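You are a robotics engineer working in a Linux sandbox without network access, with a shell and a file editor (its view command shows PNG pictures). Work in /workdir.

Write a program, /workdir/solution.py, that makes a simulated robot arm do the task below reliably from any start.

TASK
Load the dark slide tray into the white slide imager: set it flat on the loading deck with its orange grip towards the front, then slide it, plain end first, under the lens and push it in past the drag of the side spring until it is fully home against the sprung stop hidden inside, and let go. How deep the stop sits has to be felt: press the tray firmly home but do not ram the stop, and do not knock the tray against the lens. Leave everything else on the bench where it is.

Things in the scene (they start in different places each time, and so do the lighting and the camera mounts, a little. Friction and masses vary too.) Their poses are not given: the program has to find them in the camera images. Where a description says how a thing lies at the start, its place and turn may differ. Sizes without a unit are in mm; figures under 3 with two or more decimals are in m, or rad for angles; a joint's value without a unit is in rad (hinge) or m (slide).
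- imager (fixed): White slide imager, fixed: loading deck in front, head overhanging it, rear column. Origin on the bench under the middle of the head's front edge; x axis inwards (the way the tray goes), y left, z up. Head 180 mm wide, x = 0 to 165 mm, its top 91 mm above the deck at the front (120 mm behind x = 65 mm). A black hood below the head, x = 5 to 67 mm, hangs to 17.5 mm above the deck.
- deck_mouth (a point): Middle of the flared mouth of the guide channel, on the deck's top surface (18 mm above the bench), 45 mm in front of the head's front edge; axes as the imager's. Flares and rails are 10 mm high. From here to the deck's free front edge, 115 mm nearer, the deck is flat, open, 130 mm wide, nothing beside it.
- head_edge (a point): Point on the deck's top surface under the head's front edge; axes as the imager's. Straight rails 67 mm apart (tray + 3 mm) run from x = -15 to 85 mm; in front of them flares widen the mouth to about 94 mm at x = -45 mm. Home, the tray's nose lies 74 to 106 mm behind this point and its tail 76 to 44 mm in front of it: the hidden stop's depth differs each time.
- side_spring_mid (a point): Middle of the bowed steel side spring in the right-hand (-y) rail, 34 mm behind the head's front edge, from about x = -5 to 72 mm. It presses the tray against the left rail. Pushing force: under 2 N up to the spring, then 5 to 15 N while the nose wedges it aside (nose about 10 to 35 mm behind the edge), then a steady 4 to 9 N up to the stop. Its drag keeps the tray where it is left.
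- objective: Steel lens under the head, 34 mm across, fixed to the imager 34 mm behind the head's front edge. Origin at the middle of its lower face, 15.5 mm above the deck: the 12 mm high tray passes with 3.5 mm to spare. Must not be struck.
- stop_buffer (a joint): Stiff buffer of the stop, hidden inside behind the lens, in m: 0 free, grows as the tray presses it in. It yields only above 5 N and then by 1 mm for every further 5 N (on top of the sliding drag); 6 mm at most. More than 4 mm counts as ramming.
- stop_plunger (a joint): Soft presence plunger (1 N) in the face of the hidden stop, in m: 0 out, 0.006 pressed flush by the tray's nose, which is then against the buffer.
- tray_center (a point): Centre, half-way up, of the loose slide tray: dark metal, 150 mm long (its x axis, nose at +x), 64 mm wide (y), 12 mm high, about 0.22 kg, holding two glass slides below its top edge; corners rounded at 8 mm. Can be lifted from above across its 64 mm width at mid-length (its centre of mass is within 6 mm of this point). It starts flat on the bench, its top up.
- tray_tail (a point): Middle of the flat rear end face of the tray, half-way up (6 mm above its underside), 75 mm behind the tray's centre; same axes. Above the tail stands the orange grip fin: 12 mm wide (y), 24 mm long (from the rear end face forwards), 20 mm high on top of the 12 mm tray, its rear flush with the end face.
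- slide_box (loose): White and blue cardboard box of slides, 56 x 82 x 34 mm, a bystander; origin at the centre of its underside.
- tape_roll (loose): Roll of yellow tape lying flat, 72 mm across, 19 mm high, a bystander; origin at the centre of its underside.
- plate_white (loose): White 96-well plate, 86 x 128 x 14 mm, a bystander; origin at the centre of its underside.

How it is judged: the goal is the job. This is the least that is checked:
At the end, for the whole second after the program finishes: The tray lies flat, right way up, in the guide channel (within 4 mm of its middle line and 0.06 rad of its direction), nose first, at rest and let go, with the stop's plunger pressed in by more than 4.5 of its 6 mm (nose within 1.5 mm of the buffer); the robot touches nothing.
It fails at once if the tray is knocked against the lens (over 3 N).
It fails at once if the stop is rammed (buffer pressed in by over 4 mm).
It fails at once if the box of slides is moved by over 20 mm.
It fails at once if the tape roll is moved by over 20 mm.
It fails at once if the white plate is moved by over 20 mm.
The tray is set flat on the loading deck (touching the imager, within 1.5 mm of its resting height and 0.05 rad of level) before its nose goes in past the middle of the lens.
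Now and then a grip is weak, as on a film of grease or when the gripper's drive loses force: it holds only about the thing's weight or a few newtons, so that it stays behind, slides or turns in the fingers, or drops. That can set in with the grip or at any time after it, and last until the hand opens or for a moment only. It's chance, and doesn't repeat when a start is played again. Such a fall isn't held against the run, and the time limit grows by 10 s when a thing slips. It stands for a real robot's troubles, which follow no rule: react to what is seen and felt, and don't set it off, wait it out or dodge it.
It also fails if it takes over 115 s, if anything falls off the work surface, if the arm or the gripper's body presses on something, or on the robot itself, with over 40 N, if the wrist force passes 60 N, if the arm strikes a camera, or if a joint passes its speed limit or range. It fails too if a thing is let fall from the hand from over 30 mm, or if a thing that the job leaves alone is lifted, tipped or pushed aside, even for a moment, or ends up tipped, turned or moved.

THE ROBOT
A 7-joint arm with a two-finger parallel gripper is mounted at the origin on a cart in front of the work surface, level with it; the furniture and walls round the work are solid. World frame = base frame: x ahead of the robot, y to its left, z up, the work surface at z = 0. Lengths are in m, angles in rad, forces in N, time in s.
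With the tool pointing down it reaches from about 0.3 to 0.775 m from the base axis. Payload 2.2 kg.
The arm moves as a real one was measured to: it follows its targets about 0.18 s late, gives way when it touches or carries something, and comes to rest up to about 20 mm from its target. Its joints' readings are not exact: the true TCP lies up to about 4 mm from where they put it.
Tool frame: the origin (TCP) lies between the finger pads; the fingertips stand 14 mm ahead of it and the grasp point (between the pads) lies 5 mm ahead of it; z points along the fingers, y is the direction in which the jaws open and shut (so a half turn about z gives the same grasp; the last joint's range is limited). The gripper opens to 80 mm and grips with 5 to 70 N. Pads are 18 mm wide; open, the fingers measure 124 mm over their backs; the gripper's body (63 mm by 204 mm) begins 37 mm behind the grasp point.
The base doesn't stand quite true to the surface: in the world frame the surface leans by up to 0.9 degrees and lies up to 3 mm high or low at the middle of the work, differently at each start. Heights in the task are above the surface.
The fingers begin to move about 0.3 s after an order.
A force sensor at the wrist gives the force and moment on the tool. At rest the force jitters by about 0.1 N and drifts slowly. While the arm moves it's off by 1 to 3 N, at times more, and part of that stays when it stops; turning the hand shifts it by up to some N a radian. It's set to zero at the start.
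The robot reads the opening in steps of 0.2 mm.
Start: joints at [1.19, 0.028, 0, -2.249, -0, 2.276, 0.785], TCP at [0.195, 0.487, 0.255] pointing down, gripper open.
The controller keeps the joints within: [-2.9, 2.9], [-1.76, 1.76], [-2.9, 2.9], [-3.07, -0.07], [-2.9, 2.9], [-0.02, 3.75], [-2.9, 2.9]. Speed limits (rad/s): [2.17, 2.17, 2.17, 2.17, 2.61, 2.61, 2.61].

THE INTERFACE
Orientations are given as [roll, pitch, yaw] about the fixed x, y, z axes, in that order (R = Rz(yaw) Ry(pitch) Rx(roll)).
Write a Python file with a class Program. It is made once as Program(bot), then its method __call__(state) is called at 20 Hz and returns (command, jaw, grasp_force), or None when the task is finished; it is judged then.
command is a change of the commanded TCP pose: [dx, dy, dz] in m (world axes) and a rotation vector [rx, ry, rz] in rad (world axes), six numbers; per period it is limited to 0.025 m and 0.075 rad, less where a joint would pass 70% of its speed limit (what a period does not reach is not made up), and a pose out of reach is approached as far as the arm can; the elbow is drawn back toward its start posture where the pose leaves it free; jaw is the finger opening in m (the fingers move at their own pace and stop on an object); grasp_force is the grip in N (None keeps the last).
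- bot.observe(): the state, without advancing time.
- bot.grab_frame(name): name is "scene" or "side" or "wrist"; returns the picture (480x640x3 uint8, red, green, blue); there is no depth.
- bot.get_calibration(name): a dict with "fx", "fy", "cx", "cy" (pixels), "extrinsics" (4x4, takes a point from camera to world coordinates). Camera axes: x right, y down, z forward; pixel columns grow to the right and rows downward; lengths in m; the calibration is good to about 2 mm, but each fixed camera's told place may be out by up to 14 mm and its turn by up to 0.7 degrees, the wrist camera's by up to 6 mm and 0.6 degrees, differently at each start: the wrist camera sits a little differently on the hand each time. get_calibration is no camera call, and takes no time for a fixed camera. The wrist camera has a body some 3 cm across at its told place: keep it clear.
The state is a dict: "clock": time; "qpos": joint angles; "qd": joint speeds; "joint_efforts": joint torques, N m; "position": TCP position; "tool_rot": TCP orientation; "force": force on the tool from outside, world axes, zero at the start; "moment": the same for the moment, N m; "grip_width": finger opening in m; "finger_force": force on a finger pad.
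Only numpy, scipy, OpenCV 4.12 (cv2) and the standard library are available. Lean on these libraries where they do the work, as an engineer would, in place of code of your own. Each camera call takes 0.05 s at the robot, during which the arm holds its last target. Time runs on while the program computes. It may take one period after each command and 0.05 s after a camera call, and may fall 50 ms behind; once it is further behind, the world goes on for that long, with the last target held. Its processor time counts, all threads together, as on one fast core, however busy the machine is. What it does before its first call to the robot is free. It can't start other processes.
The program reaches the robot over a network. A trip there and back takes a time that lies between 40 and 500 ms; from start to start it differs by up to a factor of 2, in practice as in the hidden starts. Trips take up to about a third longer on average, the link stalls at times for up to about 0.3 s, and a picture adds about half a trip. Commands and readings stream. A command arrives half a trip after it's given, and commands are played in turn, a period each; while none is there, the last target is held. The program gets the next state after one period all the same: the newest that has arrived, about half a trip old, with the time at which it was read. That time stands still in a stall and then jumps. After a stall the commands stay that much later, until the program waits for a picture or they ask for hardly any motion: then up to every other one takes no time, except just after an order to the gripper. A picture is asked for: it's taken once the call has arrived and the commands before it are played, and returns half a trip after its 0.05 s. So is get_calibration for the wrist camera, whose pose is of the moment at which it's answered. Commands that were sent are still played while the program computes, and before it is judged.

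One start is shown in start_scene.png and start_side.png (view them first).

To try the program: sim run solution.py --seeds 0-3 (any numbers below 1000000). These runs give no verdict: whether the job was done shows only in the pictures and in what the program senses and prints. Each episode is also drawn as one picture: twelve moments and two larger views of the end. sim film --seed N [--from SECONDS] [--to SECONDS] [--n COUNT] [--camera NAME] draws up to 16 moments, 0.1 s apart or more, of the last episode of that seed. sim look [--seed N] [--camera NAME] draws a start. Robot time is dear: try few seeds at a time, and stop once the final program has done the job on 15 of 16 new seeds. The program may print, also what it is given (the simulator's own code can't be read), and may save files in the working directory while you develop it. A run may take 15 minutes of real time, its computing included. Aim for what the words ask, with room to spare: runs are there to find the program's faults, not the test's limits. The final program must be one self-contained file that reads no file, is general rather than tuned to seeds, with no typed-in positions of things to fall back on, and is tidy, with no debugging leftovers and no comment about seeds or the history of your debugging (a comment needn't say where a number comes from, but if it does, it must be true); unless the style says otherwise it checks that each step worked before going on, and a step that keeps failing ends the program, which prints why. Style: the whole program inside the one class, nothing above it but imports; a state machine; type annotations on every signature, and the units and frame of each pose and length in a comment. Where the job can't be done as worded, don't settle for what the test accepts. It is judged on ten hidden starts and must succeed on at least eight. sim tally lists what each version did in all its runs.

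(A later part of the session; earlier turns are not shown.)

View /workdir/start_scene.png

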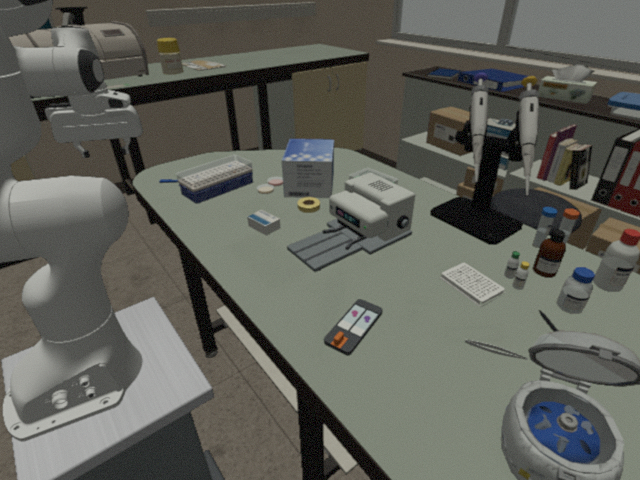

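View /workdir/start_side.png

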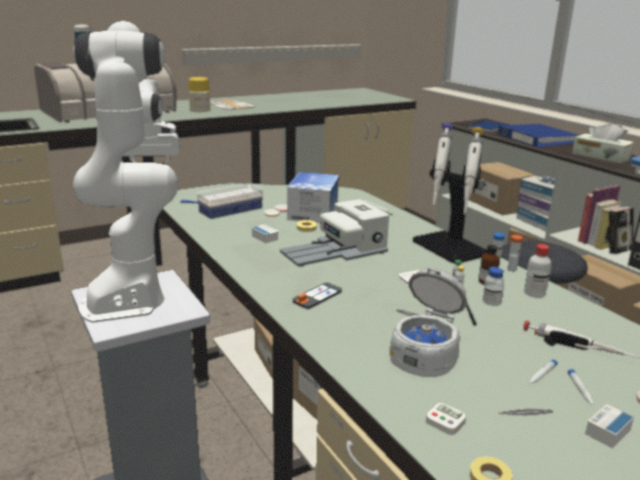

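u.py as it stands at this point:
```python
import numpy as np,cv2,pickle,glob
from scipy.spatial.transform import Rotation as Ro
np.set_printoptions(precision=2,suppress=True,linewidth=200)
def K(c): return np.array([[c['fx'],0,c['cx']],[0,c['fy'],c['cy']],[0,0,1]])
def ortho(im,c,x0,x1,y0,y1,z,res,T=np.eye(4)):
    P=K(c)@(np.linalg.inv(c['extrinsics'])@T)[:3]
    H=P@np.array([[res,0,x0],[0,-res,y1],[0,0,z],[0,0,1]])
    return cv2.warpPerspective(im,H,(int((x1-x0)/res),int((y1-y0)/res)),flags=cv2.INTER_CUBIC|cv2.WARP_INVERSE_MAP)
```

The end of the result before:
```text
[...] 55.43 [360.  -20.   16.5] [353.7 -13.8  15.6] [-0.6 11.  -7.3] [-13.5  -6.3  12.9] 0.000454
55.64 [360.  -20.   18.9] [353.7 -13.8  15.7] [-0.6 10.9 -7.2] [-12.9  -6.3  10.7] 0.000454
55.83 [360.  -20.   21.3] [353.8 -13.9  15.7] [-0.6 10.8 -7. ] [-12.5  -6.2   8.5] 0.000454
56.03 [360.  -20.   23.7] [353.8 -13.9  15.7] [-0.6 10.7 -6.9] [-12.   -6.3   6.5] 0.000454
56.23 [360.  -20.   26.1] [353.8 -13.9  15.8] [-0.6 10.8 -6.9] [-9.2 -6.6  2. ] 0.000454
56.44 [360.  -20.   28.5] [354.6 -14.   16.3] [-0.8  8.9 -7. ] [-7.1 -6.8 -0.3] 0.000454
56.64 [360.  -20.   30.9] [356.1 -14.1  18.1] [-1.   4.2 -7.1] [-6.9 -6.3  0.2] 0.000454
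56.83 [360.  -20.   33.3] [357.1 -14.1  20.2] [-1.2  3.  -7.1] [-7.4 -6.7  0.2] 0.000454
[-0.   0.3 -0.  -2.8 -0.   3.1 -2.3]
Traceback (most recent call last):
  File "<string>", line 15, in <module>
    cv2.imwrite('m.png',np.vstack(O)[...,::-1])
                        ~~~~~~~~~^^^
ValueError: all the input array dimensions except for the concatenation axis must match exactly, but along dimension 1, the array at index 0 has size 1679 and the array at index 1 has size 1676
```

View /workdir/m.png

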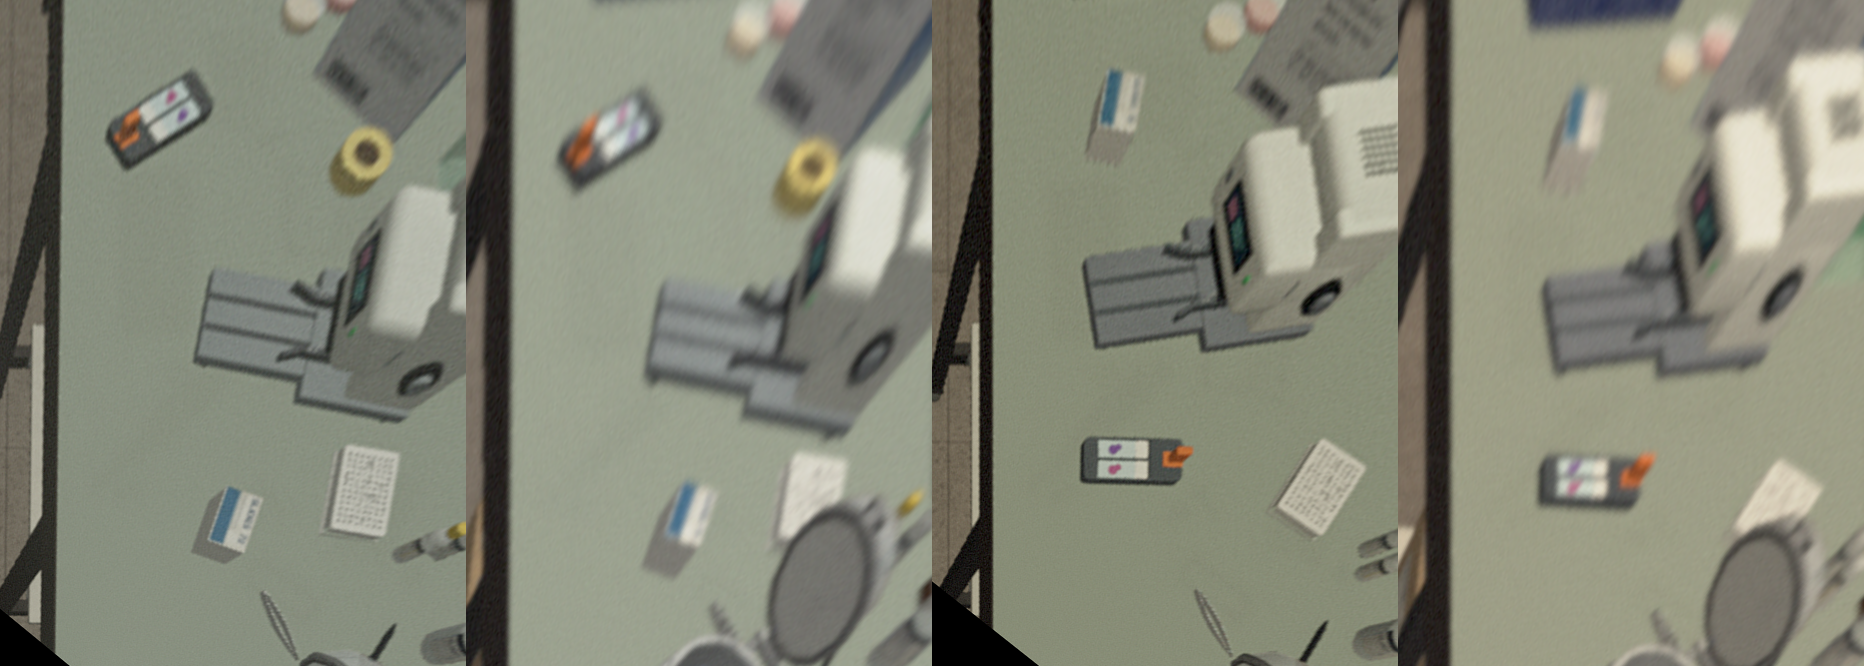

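```bash
cd /workdir; sed -i 's/int((x1-x0)\/res),int((y1-y0)\/res)/round((x1-x0)\/res),round((y1-y0)\/res)/' u.py; cat > meas.py <<'E'
from u import *
L,S=pickle.load(open(sorted(glob.glob('d/ex2*'))[0],'rb'))
def back(s,uv,z):
    E=s[2]['extrinsics']; d=E[:3,:3]@np.linalg.inv(K(s[2]))@np.r_[uv,1]; return E[:3,3]+d*(z-E[2,3])/d[2]
def fr(o,d):
    T=np.eye(4);T[:3,:3]=Ro.from_euler('z',np.arctan2(d[1],d[0])).as_matrix();T[:2,3]=o[:2];return T
def grid(im,x0,y1,res):
    im=cv2.convertScaleAbs(im,alpha=1.3)
    for k in range(-30,30):
        u=round((k*.01-x0)/res); v=round((y1-k*.01)/res)
        cv2.line(im,(u,0),(u,12),(255,0,0)); cv2.putText(im,str(k*10),(u-12,26),0,.35,(255,255,0))
        cv2.line(im,(0,v),(12,v),(255,0,0)); cv2.putText(im,str(k*10),(14,v+4),0,.35,(255,255,0))
    return im
s=S[1]; a=back(s,(200,328),.012); b=back(s,(437,204),.012)
A=grid(ortho(s[1],s[2],-.1,.1,-.045,.045,.012,.0002,fr((a+b)/2,b-a)),-.1,.045,.0002)
s=S[4]; a=back(s,(312,317),.018); b=back(s,(368,45),.018); d=(b-a)/np.linalg.norm(b-a)
B=grid(ortho(s[1],s[2],-.175,.025,-.08,.08,.018,.0002,fr(a+d*.16,d)),-.175,.08,.0002)
cv2.imwrite('m.png',np.vstack([A,B])[...,::-1])
E
python meas.py; for s in $(seq 6 17); do sim look --seed $s --camera scene; done | tail -1; ls pics
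```

View /workdir/m.png

```text
picture: /workdir/pics/look_19.png
film_2_0.png
film_2_1.png
film_4_0.png
film_4_1.png
look_1.png
look_10.png
look_11.png
look_12.png
look_13.png
look_14.png
look_15.png
look_16.png
look_17.png
look_18.png
look_19.png
look_2.png
look_3.png
look_4.png
look_5.png
look_6.png
look_7.png
look_8.png
look_9.png
```

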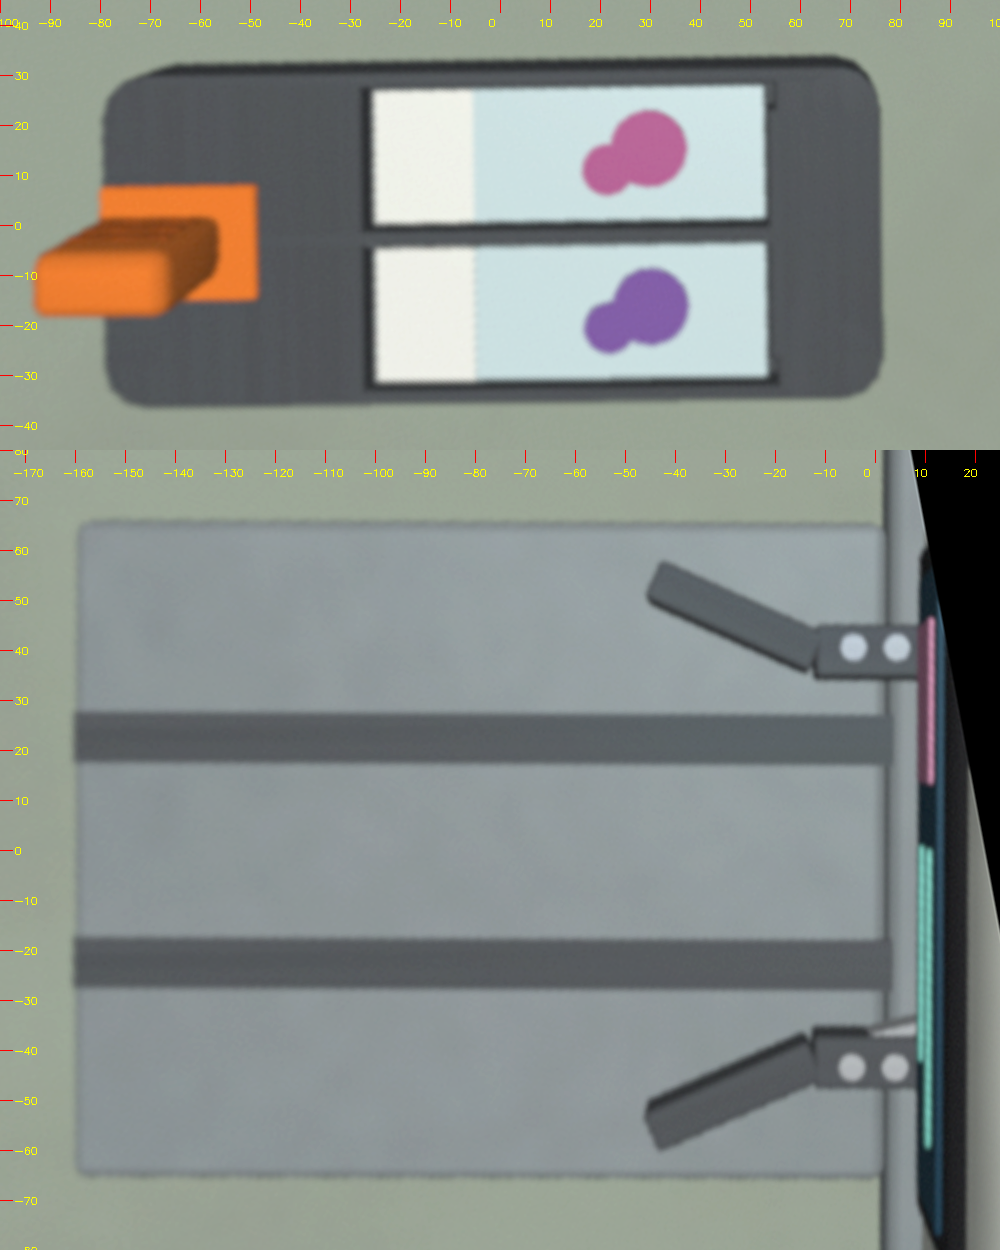

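```bash
cd /workdir; python -c "
import cv2,numpy as np
I=[cv2.imread(f'pics/look_{i}.png')[110:420,130:610] for i in range(8,20)]
cv2.imwrite('m.png',np.vstack([np.hstack(I[k:k+4]) for k in (0,4,8)]))
"
```

View /workdir/m.png

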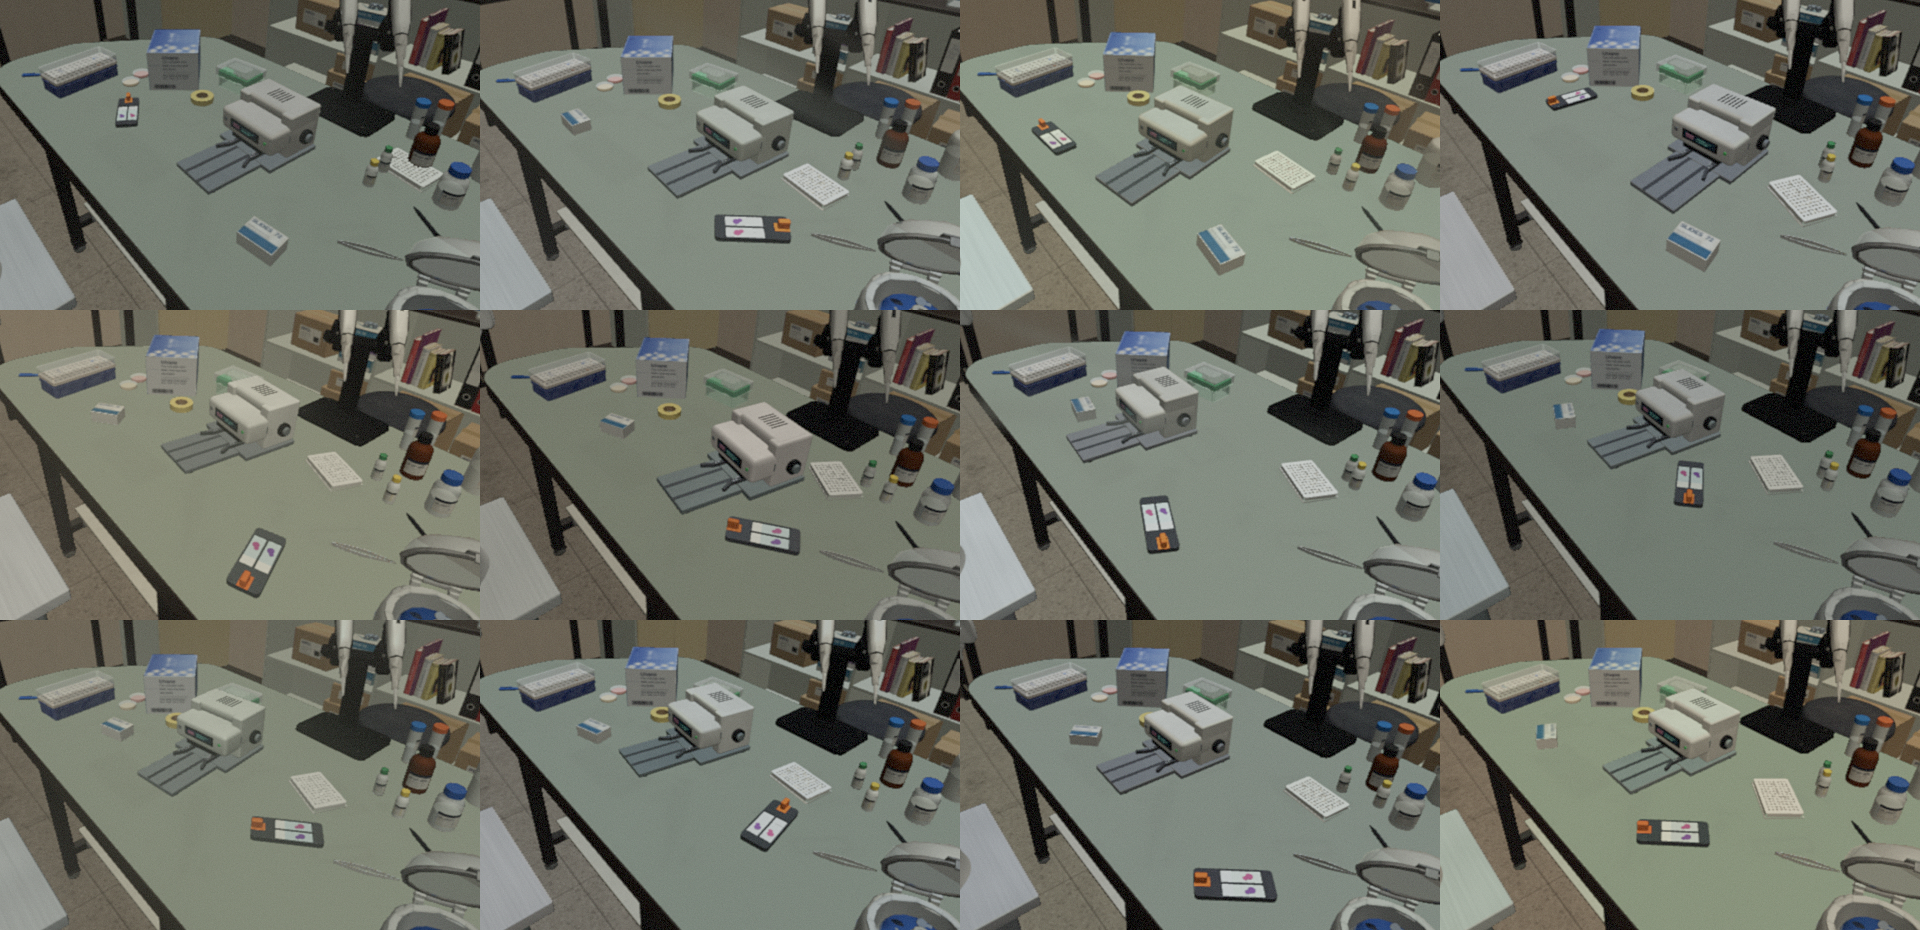

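```bash
cd /workdir; cat > vis.py <<'E'
from u import *
from scipy.optimize import least_squares
from scipy.ndimage import map_coordinates
import time
def pose(p=(0,0,0),rv=(0,0,0)):
    T=np.eye(4);T[:3,:3]=Ro.from_rotvec(rv).as_matrix();T[:3,3]=p;return T
def proj(Km,T,P):
    q=(P@T[:3,:3].T+T[:3,3])@Km.T; return q[:,:2]/q[:,2:]
TRAYP=[(-83,83,-40,40,(1,1,1)),(-75,75,-32,32,(.5,.48,.55)),(-23,53,2,28,(1.4,1.35,1.5)),(-23,53,-28,-2,(1.4,1.35,1.5)),(-75,-45,-11,11,(1.5,.7,.3))]
DECKP=[(-180,-10,-80,80,(1,1,1)),(-160,-10,-65,65,(.88,.85,1.)),(-160,-10,17.5,27.5,(.55,.53,.6)),(-160,-10,-27.5,-17.5,(.55,.53,.6)),(-45,-30,43,53,(.55,.53,.6)),(-45,-30,-53,-43,(.55,.53,.6)),(-30,-10,35,46,(.55,.53,.6)),(-30,-10,-46,-35,(.55,.53,.6))]
def search(im,Km,E,patches,z,lo,hi,res,yaws):
    size=np.round((np.array(hi)-lo)/res).astype(int)
    H=Km@np.linalg.inv(E)[:3]@np.array([[res,0,lo[0]],[0,res,lo[1]],[0,0,z],[0,0,1]])
    top=cv2.warpPerspective(im,H,size,flags=cv2.INTER_LINEAR|cv2.WARP_INVERSE_MAP).astype(np.float32)
    seen=top.any(2); top/=np.median(top[seen],0); top[~seen]=1
    x0,x1,y0,y1=patches[0][:4]; mid=np.array([x0+x1,y0+y1])/2; r=np.hypot(x1-x0,y1-y0)/2
    n=int(r/1000/res)+1; 
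    art=np.zeros((y1-y0,x1-x0,4),np.float32)
    for a,b,c,d,col in patches: art[int(c-y0):int(d-y0),int(a-x0):int(b-x0)]=(*col,1)
    art=cv2.blur(art,(5,5))
    best=(-1,)
    for yaw in yaws:
        A=Ro.from_euler('z',yaw).as_matrix()[:2,:2]/1000/res
        t=cv2.warpAffine(art,np.c_[A,n-A@(mid-[x0,y0])],(2*n+1,2*n+1))
        m=(t[...,3]>.99).astype(np.float32)
        sc=cv2.matchTemplate(top,np.ascontiguousarray(t[...,:3]),cv2.TM_CCOEFF_NORMED,mask=m)
        _,v,_,loc=cv2.minMaxLoc(np.nan_to_num(sc,nan=0,posinf=0,neginf=0)*(sc<=1))
        if v>best[0]: best=(v,pose([*(lo+(np.array(loc)+n)*res),z],[0,0,yaw])@pose([*(-mid/1000),0]))
    return best
def rect(x0,x1,y0,y1,z,sgn):
    return [((x0,y0,z),(x1,y0,z),(0,-sgn,0)),((x0,y1,z),(x1,y1,z),(0,sgn,0)),((x0,y0,z),(x0,y1,z),(-sgn,0,0)),((x1,y0,z),(x1,y1,z),(sgn,0,0))]
def tray_edges(cam,zs=-1.,xs=15.,L=38,w0=2,w1=28):
    e=rect(xs-L,xs+L,w0,w1,zs,-1)+rect(xs-L,xs+L,-w1,-w0,zs,-1)
    for s in (-1,1):
        z=-12*(s*cam[1]>.032); e.append(((-67,32*s,z),(67,32*s,z),(0,s,0)))
    z=-12*(cam[0]>.075); e.append(((75,-24,z),(75,24,z),(1,0,0)))
    z=-12*(cam[0]<-.075); e+=[((-75,12*s,z),(-75,24*s,z),(-1,0,0)) for s in(-1,1)]
    return e
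def deck_edges(cam,a=17.5,b=27.5,fx=-45,fy=47):
    e=[]
    for s in(-1,1):
        e+=[((-158,a*s,0),(-5,a*s,0),(0,-s,0)),((-158,b*s,0),(-30,b*s,0),(0,s,0))]
        if cam[0]>-.16: e+=[((-160,a*s,0),(-160,b*s,0),(-1,0,0))]
        u=np.array([-30,13.5*s,0])/32.9; nrm=np.array([13.5,30*s,0])/32.9
        tip=np.array([fx,fy*s,0])
        for p,q,n in ((tip,tip-30*u,-nrm),(tip+8*nrm,tip+8*nrm-30*u,nrm),(tip,tip+8*nrm,u)):
            z=np.array([0,0,10*(n@(cam*1000-p)<0)]); e.append((p+z,q+z,n))
    return e
def samples(edges,step=2.):
    P=[];D=[];N=[];I=[]
    for i,(a,b,n) in enumerate(edges):
        a,b=np.array(a,float),np.array(b,float);L=np.linalg.norm(b-a);k=max(3,int(L/step))
        for u in np.linspace(1.5/L,1-1.5/L,k): P.append(a+u*(b-a));D.append((b-a)/L);N.append(n);I.append(i)
    return np.array(P)/1000,np.array(D)/1000,np.array(N,float)/1000,np.array(I)
def match(g,Km,T,edges,reach,step=2.):
    P,D,N,I=samples(edges,step); uv=proj(Km,T,P); t=proj(Km,T,P+D)-uv
    n=t[:,::-1]*[1,-1]; n/=np.linalg.norm(n,axis=1)[:,None]; n*=np.sign(((proj(Km,T,P+N)-uv)*n).sum(1))[:,None]
    s=np.arange(-reach-1,reach+1.1,.5); q=uv[:,None]+s[:,None]*n[:,None]
    pr=map_coordinates(g,[q[...,1],q[...,0]],order=1,cval=np.nan)
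    gr=np.nan_to_num(pr[:,4:]-pr[:,:-4]); s=s[2:-2]
    k=gr.argmax(1); w=np.clip(gr-.7*gr.max(1)[:,None],0,None)*(abs(s-s[k][:,None])<=2)
    ok=(gr.max(1)>6)&(k>0)&(k<len(s)-1)
    off=(w*s).sum(1)/np.maximum(w.sum(1),1e-9)
    return P[ok],n[ok],((uv*n).sum(1)+off)[ok],I[ok]
def gray(im): return cv2.GaussianBlur(cv2.cvtColor(im,cv2.COLOR_RGB2GRAY).astype(np.float32),(0,0),.7)
def fit(g,Km,A,B,edgef,sig,reaches=(10,6,3,3),step=2.):
    x=np.zeros(6); Tf=lambda x:A@pose(x[:3]*sig[:3],x[3:]*sig[3:])@B
    for r in reaches:
        T=Tf(x); P,n,d,I=match(g,Km,T,edgef(np.linalg.inv(T)[:3,3]),r,step)
        f=lambda x:np.r_[(proj(Km,Tf(x),P)*n).sum(1)-d,x]
        x=least_squares(f,x,loss='soft_l1' if r>6 else 'cauchy',f_scale=max(r/4,1)).x
    return pose(x[:3]*sig[:3],x[3:]*sig[3:]),f(x)[:-6],I
def tool(st): 
    T=pose(st['position']);T[:3,:3]=Ro.from_euler('xyz',st['tool_rot']).as_matrix();return T
if __name__=='__main__':
    L,S=pickle.load(open(sorted(glob.glob('d/ex2*'))[0],'rb')); c=S[0][2]
    out=[]
    for i in list(range(1,7))+list(range(8,20)):
        im=cv2.imread(f'pics/look_{i}.png')[...,::-1].copy(); t=time.process_time()
        a=search(im,K(c),c['extrinsics'],TRAYP,.012,np.array([.2,-.6]),[.85,.6],.004,np.arange(48)*np.pi/24)
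        b=search(im,K(c),c['extrinsics'],DECKP,.018,np.array([.2,-.6]),[.85,.6],.004,np.arange(-.8,.81,.05))
        print(i,'%.2f %.2f'%(a[0],b[0]),a[1][:2,3],b[1][:2,3],'%.2f'%np.arctan2(b[1][1,0],b[1][0,0]),time.process_time()-t)
        for T,p in((a[1],TRAYP),(b[1],DECKP)):
            for x0,x1,y0,y1,_ in (p[1],p[-1]): cv2.polylines(im,[proj(K(c),np.linalg.inv(c['extrinsics'])@T,np.array([[x0,y0,0],[x1,y0,0],[x1,y1,0],[x0,y1,0]])/1000).astype(np.int32)],1,(255,0,0))
        out.append(im[150:400,180:480,::-1])
    cv2.imwrite('m.png',np.vstack([np.hstack(out[k:k+6]) for k in(0,6,12)]))
E
python vis.py
```

View /workdir/m.png

```text
1 0.71 0.50 [0.44 0.33] [0.66 0.01] -0.20 19.025748803
2 0.80 0.56 [ 0.47 -0.2 ] [0.56 0.07] 0.15 17.826210731
3 0.73 0.54 [0.51 0.44] [0.63 0.11] -0.20 18.538637441000006
4 0.72 0.58 [0.45 0.23] [ 0.53 -0.  ] -0.05 19.452025577
5 0.81 0.58 [ 0.41 -0.28] [0.63 0.02] -0.15 18.541743304999997
6 0.78 0.64 [0.4  0.35] [ 0.63 -0.08] -0.05 18.574237185
8 0.81 0.62 [0.51 0.29] [ 0.62 -0.09] -0.05 18.365639259000005
9 0.82 0.66 [ 0.49 -0.3 ] [ 0.59 -0.09] -0.10 17.225545498000002
10 0.84 0.67 [0.37 0.23] [ 0.52 -0.04] 0.10 18.621117763
11 0.78 0.66 [0.56 0.36] [ 0.61 -0.14] 0.10 17.735704098000014
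12 0.88 0.64 [ 0.43 -0.32] [0.65 0.02] -0.20 15.597222107000022
13 0.79 0.58 [ 0.52 -0.31] [ 0.59 -0.13] -0.25 19.592502571999972
14 0.84 0.62 [ 0.41 -0.18] [0.56 0.16] -0.15 19.72294132799999
15 0.81 0.58 [ 0.58 -0.15] [0.63 0.07] -0.15 19.415662851999997
16 0.78 0.67 [ 0.55 -0.29] [0.58 0.04] 0.10 19.60768215799999
17 0.84 0.66 [ 0.57 -0.28] [0.62 0.08] -0.20 18.208395560000042
18 0.81 0.59 [ 0.43 -0.36] [0.58 0.03] -0.10 17.760697366999977
19 0.81 0.60 [ 0.46 -0.22] [ 0.63 -0.01] -0.05 20.03877128199997
```

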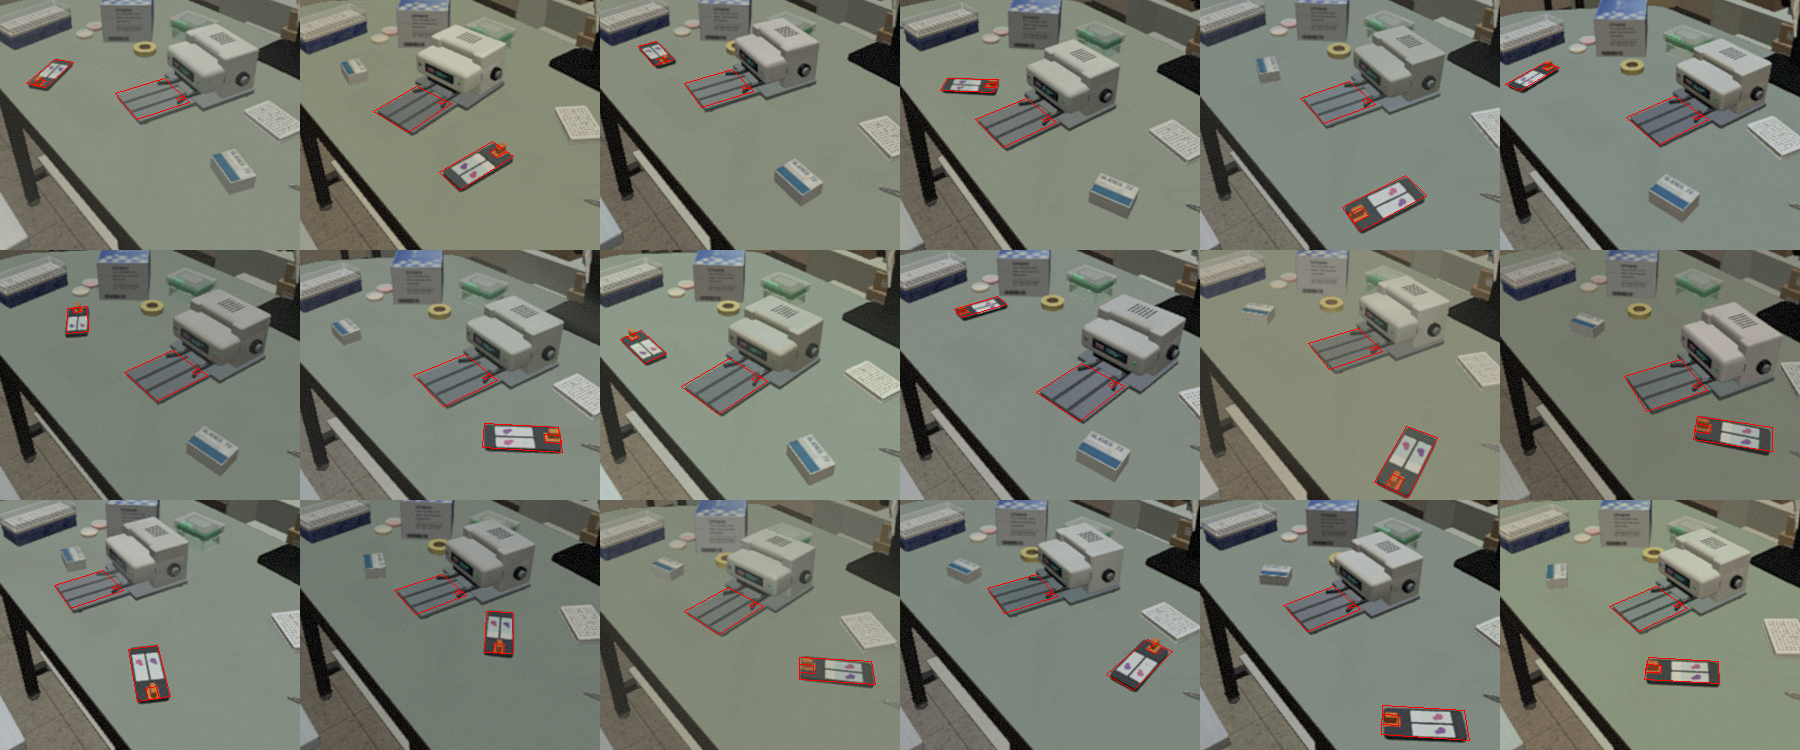

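```bash
cd /workdir; python - <<'E'
s=open('vis.py').read()
a=s.index('def search'); b=s.index('def rect')
s=s[:a]+'''cv2.setNumThreads(1)
def search(im,Km,E,patches,z,centre,radius,res,yaws,second=False):
    x0,x1,y0,y1=patches[0][:4]
    art=np.zeros((y1-y0,x1-x0,3),np.float32)
    for a,b,c,d,col in patches: art[int(c-y0):int(d-y0),int(a-x0):int(b-x0)]=col
    art=cv2.resize(cv2.blur(art,(3,3)),None,fx=.001/res,fy=.001/res,interpolation=cv2.INTER_AREA)
    im=im.astype(np.float32); n=round(2*radius/res); best=[]; bench=None
    for yaw in yaws:
        F=pose([*centre,z],[0,0,yaw])@pose([-radius,-radius,0])
        H=Km@(np.linalg.inv(E)@F)[:3,[0,1,3]]@np.diag([res,res,1])
        top=cv2.warpPerspective(im,H,(n,n),flags=cv2.INTER_LINEAR|cv2.WARP_INVERSE_MAP,borderMode=cv2.BORDER_REPLICATE)
        if bench is None: bench=np.median(top[n//4:-n//4,n//4:-n//4],(0,1))
        _,v,_,loc=cv2.minMaxLoc(cv2.matchTemplate(top,art*bench,cv2.TM_CCOEFF_NORMED))
        best.append((v,F@pose([(loc[0]-.5)*res-x0/1000,(loc[1]-.5)*res-y0/1000,0])))
    b=max(best,key=lambda t:t[0])
    return b+(max([0]+[v for v,T in best if np.linalg.norm(T[:3,3]-b[1][:3,3])>.06]),)
'''+s[b:]
s=s.replace("np.array([.2,-.6]),[.85,.6],.004","(.5,0),.55,.005").replace("'%.2f %.2f'%(a[0],b[0])","'%.2f/%.2f %.2f/%.2f'%(a[0],a[2],b[0],b[2])").replace("np.arange(48)*np.pi/24","np.arange(36)*np.pi/18").replace("-.8,.81,.05","-.8,.81,.08")
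s=s.replace("DECKP=[(-180,-10,-80,80,(1,1,1)),","DECKP=[(-180,-10,-80,80,(1,1,1)),(-164,-10,-69,69,(.7,.68,.78)),")
open('vis.py','w').write(s)
E
export OMP_NUM_THREADS=1; python vis.py
```

```text
1 0.71/0.68 0.49/0.40 [0.44 0.33] [0.67 0.01] -0.16 2.9358982940000002
2 0.83/0.68 0.57/0.42 [ 0.47 -0.2 ] [0.57 0.06] 0.16 2.6577370139999994
3 0.72/0.68 0.50/0.40 [0.51 0.43] [0.63 0.11] -0.16 2.8091060100000007
4 0.73/0.72 0.56/0.39 [0.45 0.23] [ 0.54 -0.01] -0.08 2.6957369559999993
5 0.84/0.67 0.54/0.38 [ 0.41 -0.29] [0.63 0.02] -0.16 3.08595487
6 0.79/0.70 0.67/0.38 [0.39 0.35] [ 0.64 -0.08] -0.08 2.7881243259999984
8 0.82/0.68 0.65/0.37 [0.51 0.29] [ 0.62 -0.09] -0.08 2.8190771219999995
9 0.82/0.70 0.70/0.41 [ 0.49 -0.3 ] [ 0.6  -0.09] -0.08 2.8884354630000004
10 0.84/0.71 0.70/0.41 [0.37 0.23] [ 0.53 -0.05] 0.08 3.057383839
11 0.77/0.67 0.69/0.37 [0.56 0.36] [ 0.61 -0.14] 0.08 2.7856847909999978
12 0.83/0.71 0.63/0.43 [ 0.43 -0.33] [0.65 0.02] -0.16 2.8304997660000026
13 0.78/0.68 0.61/0.40 [ 0.51 -0.31] [ 0.6  -0.13] -0.24 3.1092606799999984
14 0.84/0.71 0.60/0.38 [ 0.41 -0.17] [0.56 0.16] -0.16 3.1397846270000045
15 0.80/0.67 0.58/0.36 [ 0.58 -0.15] [0.64 0.06] -0.16 2.734193997999995
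16 0.78/0.71 0.67/0.41 [ 0.55 -0.29] [0.58 0.04] 0.16 2.735277132
17 0.83/0.70 0.61/0.40 [ 0.57 -0.28] [0.62 0.08] -0.16 2.811370235999995
18 0.78/0.70 0.58/0.37 [ 0.43 -0.36] [0.58 0.03] -0.08 2.7450001079999993
19 0.77/0.68 0.59/0.38 [ 0.46 -0.22] [ 0.63 -0.01] -0.08 2.699513944000003
```

```bash
cd /workdir; python - <<'E'
s=open('vis.py').read()
s=s.replace("cv2.matchTemplate(top,art*bench,","cv2.matchTemplate(cv2.transform(top,MIX/bench),cv2.transform(art,MIX),")
s=s.replace("cv2.setNumThreads(1)","cv2.setNumThreads(1)\nimport os\nk=float(os.environ.get('KK',2));MIX=np.array([[1/3,1/3,1/3],[k,-k,0],[0,-k,k]],np.float32)")
s=s.replace("(-75,-45,-11,11,(1.5,.7,.3))","(-75,-45,-11,11,(1.4,.7,.35))")
open('vis.py','w').write(s)
E
export OMP_NUM_THREADS=1; for k in 1 2 ; do (KK=$k python vis.py > o$k.txt &) ; done; KK=3 python vis.py > o3.txt; sleep 5; paste <(cut -d' ' -f1-3 o1.txt) <(cut -d' ' -f2-3 o2.txt) <(cut -d' ' -f2- o3.txt)
```

```text
1 0.70/0.64 0.51/0.37	0.67/0.61 0.54/0.37	0.65/0.65 0.59/0.37 [0.44 0.33] [ 0.66 -0.  ] -0.24 3.2117115589999994
2 0.82/0.64 0.59/0.33	0.80/0.59 0.65/0.34	0.79/0.63 0.71/0.37 [ 0.47 -0.2 ] [0.57 0.06] 0.16 2.8968356239999995
3 0.70/0.64 0.50/0.36	0.67/0.66 0.51/0.35	0.71/0.66 0.54/0.36 [0.49 0.31] [0.63 0.1 ] -0.24 2.867060845000001
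4 0.72/0.67 0.57/0.36	0.68/0.57 0.59/0.34	0.67/0.64 0.63/0.35 [0.46 0.23] [ 0.54 -0.01] -0.08 2.718292987
5 0.82/0.63 0.55/0.35	0.77/0.63 0.59/0.31	0.74/0.69 0.64/0.34 [ 0.41 -0.29] [0.63 0.02] -0.16 2.628749913
6 0.78/0.65 0.68/0.33	0.76/0.56 0.71/0.31	0.74/0.59 0.74/0.35 [0.39 0.35] [ 0.64 -0.08] -0.08 2.7220167450000012
8 0.81/0.63 0.66/0.35	0.78/0.58 0.68/0.35	0.80/0.60 0.71/0.35 [0.52 0.29] [ 0.62 -0.09] -0.08 3.033993036000002
9 0.80/0.65 0.70/0.35	0.76/0.58 0.69/0.34	0.73/0.63 0.71/0.33 [ 0.49 -0.3 ] [ 0.6  -0.09] -0.08 3.0556613719999994
10 0.83/0.65 0.70/0.35	0.81/0.61 0.70/0.34	0.79/0.63 0.72/0.33 [0.37 0.23] [ 0.53 -0.05] 0.08 2.9096063180000016
11 0.75/0.63 0.70/0.34	0.71/0.58 0.73/0.32	0.68/0.68 0.77/0.35 [0.56 0.35] [ 0.61 -0.14] 0.08 2.8576277339999976
12 0.83/0.66 0.62/0.35	0.81/0.68 0.63/0.35	0.80/0.73 0.65/0.42 [ 0.43 -0.33] [0.65 0.02] -0.16 2.8562342380000025
13 0.77/0.64 0.61/0.34	0.75/0.56 0.63/0.36	0.74/0.63 0.65/0.43 [ 0.51 -0.31] [ 0.6  -0.13] -0.24 2.865966914000005
14 0.84/0.66 0.61/0.34	0.82/0.68 0.64/0.33	0.82/0.74 0.67/0.37 [ 0.41 -0.17] [0.56 0.16] -0.16 2.894044121999997
15 0.78/0.64 0.58/0.33	0.74/0.69 0.59/0.33	0.75/0.74 0.61/0.33 [ 0.58 -0.15] [0.64 0.06] -0.16 2.864906230999999
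16 0.77/0.66 0.66/0.35	0.74/0.59 0.66/0.36	0.73/0.66 0.68/0.37 [ 0.55 -0.29] [0.58 0.04] 0.16 2.809271126000006
17 0.81/0.65 0.60/0.37	0.80/0.59 0.59/0.32	0.79/0.60 0.60/0.32 [ 0.57 -0.28] [0.62 0.07] -0.24 2.9426804929999975
18 0.75/0.65 0.59/0.34	0.70/0.61 0.63/0.32	0.70/0.69 0.67/0.35 [ 0.43 -0.37] [0.58 0.03] -0.08 2.805613565999998
19 0.75/0.64 0.59/0.34	0.72/0.60 0.59/0.35	0.71/0.66 0.62/0.40 [ 0.46 -0.22] [ 0.63 -0.01] -0.08 2.8424484390000018
```

```bash
cd /workdir; cat > bundle.py <<'E'
from vis import *
import vis
M0=None;out=[];res={}
for f,(tx,ty) in zip(sorted(glob.glob('d/ex2*')),((.435,.32),(.5,-.19))):
    L,S=pickle.load(open(f,'rb')); Km=K(S[1][2]); obs=[]
    M=np.linalg.inv(tool(S[1][3]))@S[1][2]['extrinsics']; print(M*1000)
    T0={}
    for i in range(1,7):
        _,im,c,st=S[i]; E=c['extrinsics']; g=gray(im); name='tray' if i<4 else 'deck'
        if i<4: sc,T,_=search(im,Km,E,TRAYP,.012,(tx,ty),.13,.002,np.arange(72)*np.pi/36); ef=tray_edges
        else: sc,T,_=search(im,Km,E,DECKP,.018,(.55,.03),.18,.002,np.arange(-.4,.4,.04)); ef=deck_edges
        d,r,I=fit(g,Km,np.linalg.inv(E)@T,np.eye(4),ef,np.array([.01,.01,.01,.02,.02,.1]))
        T=T@d; T0[name]=T
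        print(name,'%.2f'%sc,T[:3,3]*1000,Ro.from_matrix(T[:3,:3]).as_euler('xyz')*1000,'rms %.2f n %d'%(np.sqrt(np.mean(r[abs(r)<2]**2)),(abs(r)<1).sum()),len(r))
        print('   ',np.array([np.median(r[I==k]) for k in np.unique(I)]))
        Tc=np.linalg.inv(E)@T; ed=ef(np.linalg.inv(Tc)[:3,3])
        obs.append((name,E,*match(g,Km,Tc,ed,3)[:3]))
        v=im.copy()
        for p in proj(Km,Tc,samples(ed)[0]): cv2.circle(v,tuple(np.round(p).astype(int)),0,(255,0,0))
        out.append(v[...,::-1])
    def F(x):
        r=[]
        for name,E,P,n,d in obs:
            k=6 if name=='tray' else 12
            r.append((proj(Km,np.linalg.inv(E@pose(x[:3],x[3:6]))@T0[name]@pose(x[k:k+3],x[k+3:k+6]),P)*n).sum(1)-d)
        return np.r_[np.concatenate(r),x[:3]/.004,x[3:6]/.006]
    x=least_squares(F,np.zeros(18),loss='cauchy',x_scale=.01).x; r=F(x)
    print('mount',x[:6]*1000,'rms',np.sqrt(np.mean(r[abs(r)<2]**2)),(abs(r)<2).mean())
    for name,k in(('tray',6),('deck',12)):
        T=T0[name]@pose(x[k:k+3],x[k+3:k+6]); print(name,T[:3,3]*1000,Ro.from_matrix(T[:3,:3]).as_euler('xyz')*1000)
    res[f]=M@pose(x[:3],x[3:6]); print((res[f]-M)[:3,3]*1000, 'touch z',min(s['position'][2] for s,_,_ in L))
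pickle.dump(res,open('d/mounts.p','wb'))
cv2.imwrite('m.png',np.vstack([np.hstack(out[k:k+3]) for k in(0,3,6,9)]))
E
KK=1 python bundle.py
```

```text
[[  -0.04 -938.08 -346.41   75.  ]
 [1000.      0.11   -0.39   12.08]
 [   0.41 -346.41  938.08  -79.18]
 [   0.      0.      0.   1000.  ]]
tray 0.80 [434.51 301.72  18.66] [-17.85  -0.62 551.4 ] rms 0.46 n 372 373
    [-0.7   0.41  0.41 -0.1   0.08 -0.47  0.21 -0.23  0.24  0.61 -0.68  0.14 -0.33]
tray 0.83 [430.09 304.04  19.4 ] [ 11.53 -16.69 546.64] rms 0.36 n 374 374
    [-0.75  0.17 -0.03 -0.41  0.14 -0.54  0.07 -0.4   0.16  0.2  -0.45 -0.14  0.11]
tray 0.84 [432.22 308.2   18.46] [ 11.01 -26.36 546.9 ] rms 0.39 n 374 374
    [-0.74  0.18  0.14 -0.61  0.25 -0.53 -0.08 -0.12  0.16  0.14 -0.41 -0.03  0.16]
deck 0.85 [656.18 -14.42  18.07] [ -11.52    0.3  -198.78] rms 0.20 n 330 334
    [-0.03 -0.04  0.3   0.4  -0.05 -0.05  0.07  0.16]
deck 0.86 [659.2  -16.54  23.43] [  44.63    2.44 -199.46] rms 0.48 n 325 346
    [-0.32 -0.01 -1.65  1.9  -0.11 -0.08  0.14 -0.21  0.63  0.53]
deck 0.84 [660.6  -11.69  25.34] [  34.29  -47.61 -197.6 ] rms 0.48 n 323 346
    [-0.4   0.15 -0.87  2.65 -1.02 -2.01 -0.13  0.3  -0.2   0.74  0.28]
mount [-2.13 -0.75  4.34 22.33  6.18 -8.9 ] rms 0.46920209045843103 0.9869646182495344
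tray [433.54 305.04  12.45] [  1.26 -15.22 559.95]
deck [659.99 -12.54  15.05] [  42.27    1.13 -189.47]
[-0.8  -2.13  4.33] touch z 0.015605008161145396
[[  -0.03 -938.08 -346.41   75.  ]
 [1000.      0.11   -0.39   12.08]
 [   0.41 -346.41  938.08  -79.18]
 [   0.      0.      0.   1000.  ]]
tray 0.83 [ 495.82 -189.92   12.59] [  32.33  -31.61 3094.83] rms 0.45 n 373 373
    [-0.64  0.02  0.19 -0.45  0.33 -0.76 -0.01 -0.08  0.35  0.22 -0.58 -0.21 -0.19]
tray 0.85 [ 497.17 -182.32   14.03] [   1.8   -22.07 3098.08] rms 0.43 n 374 374
    [-0.67  0.35  0.01 -0.56  0.29 -0.73  0.16 -0.79  0.04  0.01 -0.33  0.62  0.62]
tray 0.83 [ 504.37 -183.5    13.28] [  -3.4   -21.86 3102.92] rms 0.46 n 368 373
    [-0.78  0.38  0.06 -0.03 -0.09 -0.5   0.28 -0.37  0.18  0.5  -0.67 -0.14 -0.26]
deck 0.56 [593.05  75.01  15.04] [-71.55  35.4  138.64] rms 0.30 n 314 319
    [-0.08  0.17 -0.83  0.27 -0.08 -0.29 -0.07 -3.    0.6   0.43]
deck 0.78 [591.85  66.71  14.73] [  6.03  16.1  135.81] rms 0.26 n 325 334
    [-0.29 -0.18  0.48  0.52 -0.14 -0.03 -6.16 -0.1  -0.1 ]
deck 0.66 [600.72  65.89  14.18] [-23.12   5.1  134.73] rms 0.29 n 268 272
    [-0.17 -0.16  0.34  0.62 -0.15 -0.13  0.1   0.1 ]
mount [  1.56   0.49   1.88  23.8   13.82 -16.66] rms 0.48470518858372996 0.9941320293398533
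tray [ 500.05 -186.61    9.05] [   8.17  -16.91 3118.98]
deck [595.84  70.82  12.76] [ -8.77  -4.64 158.25]
[-1.11  1.56  1.59] touch z 0.015743268953007365
```

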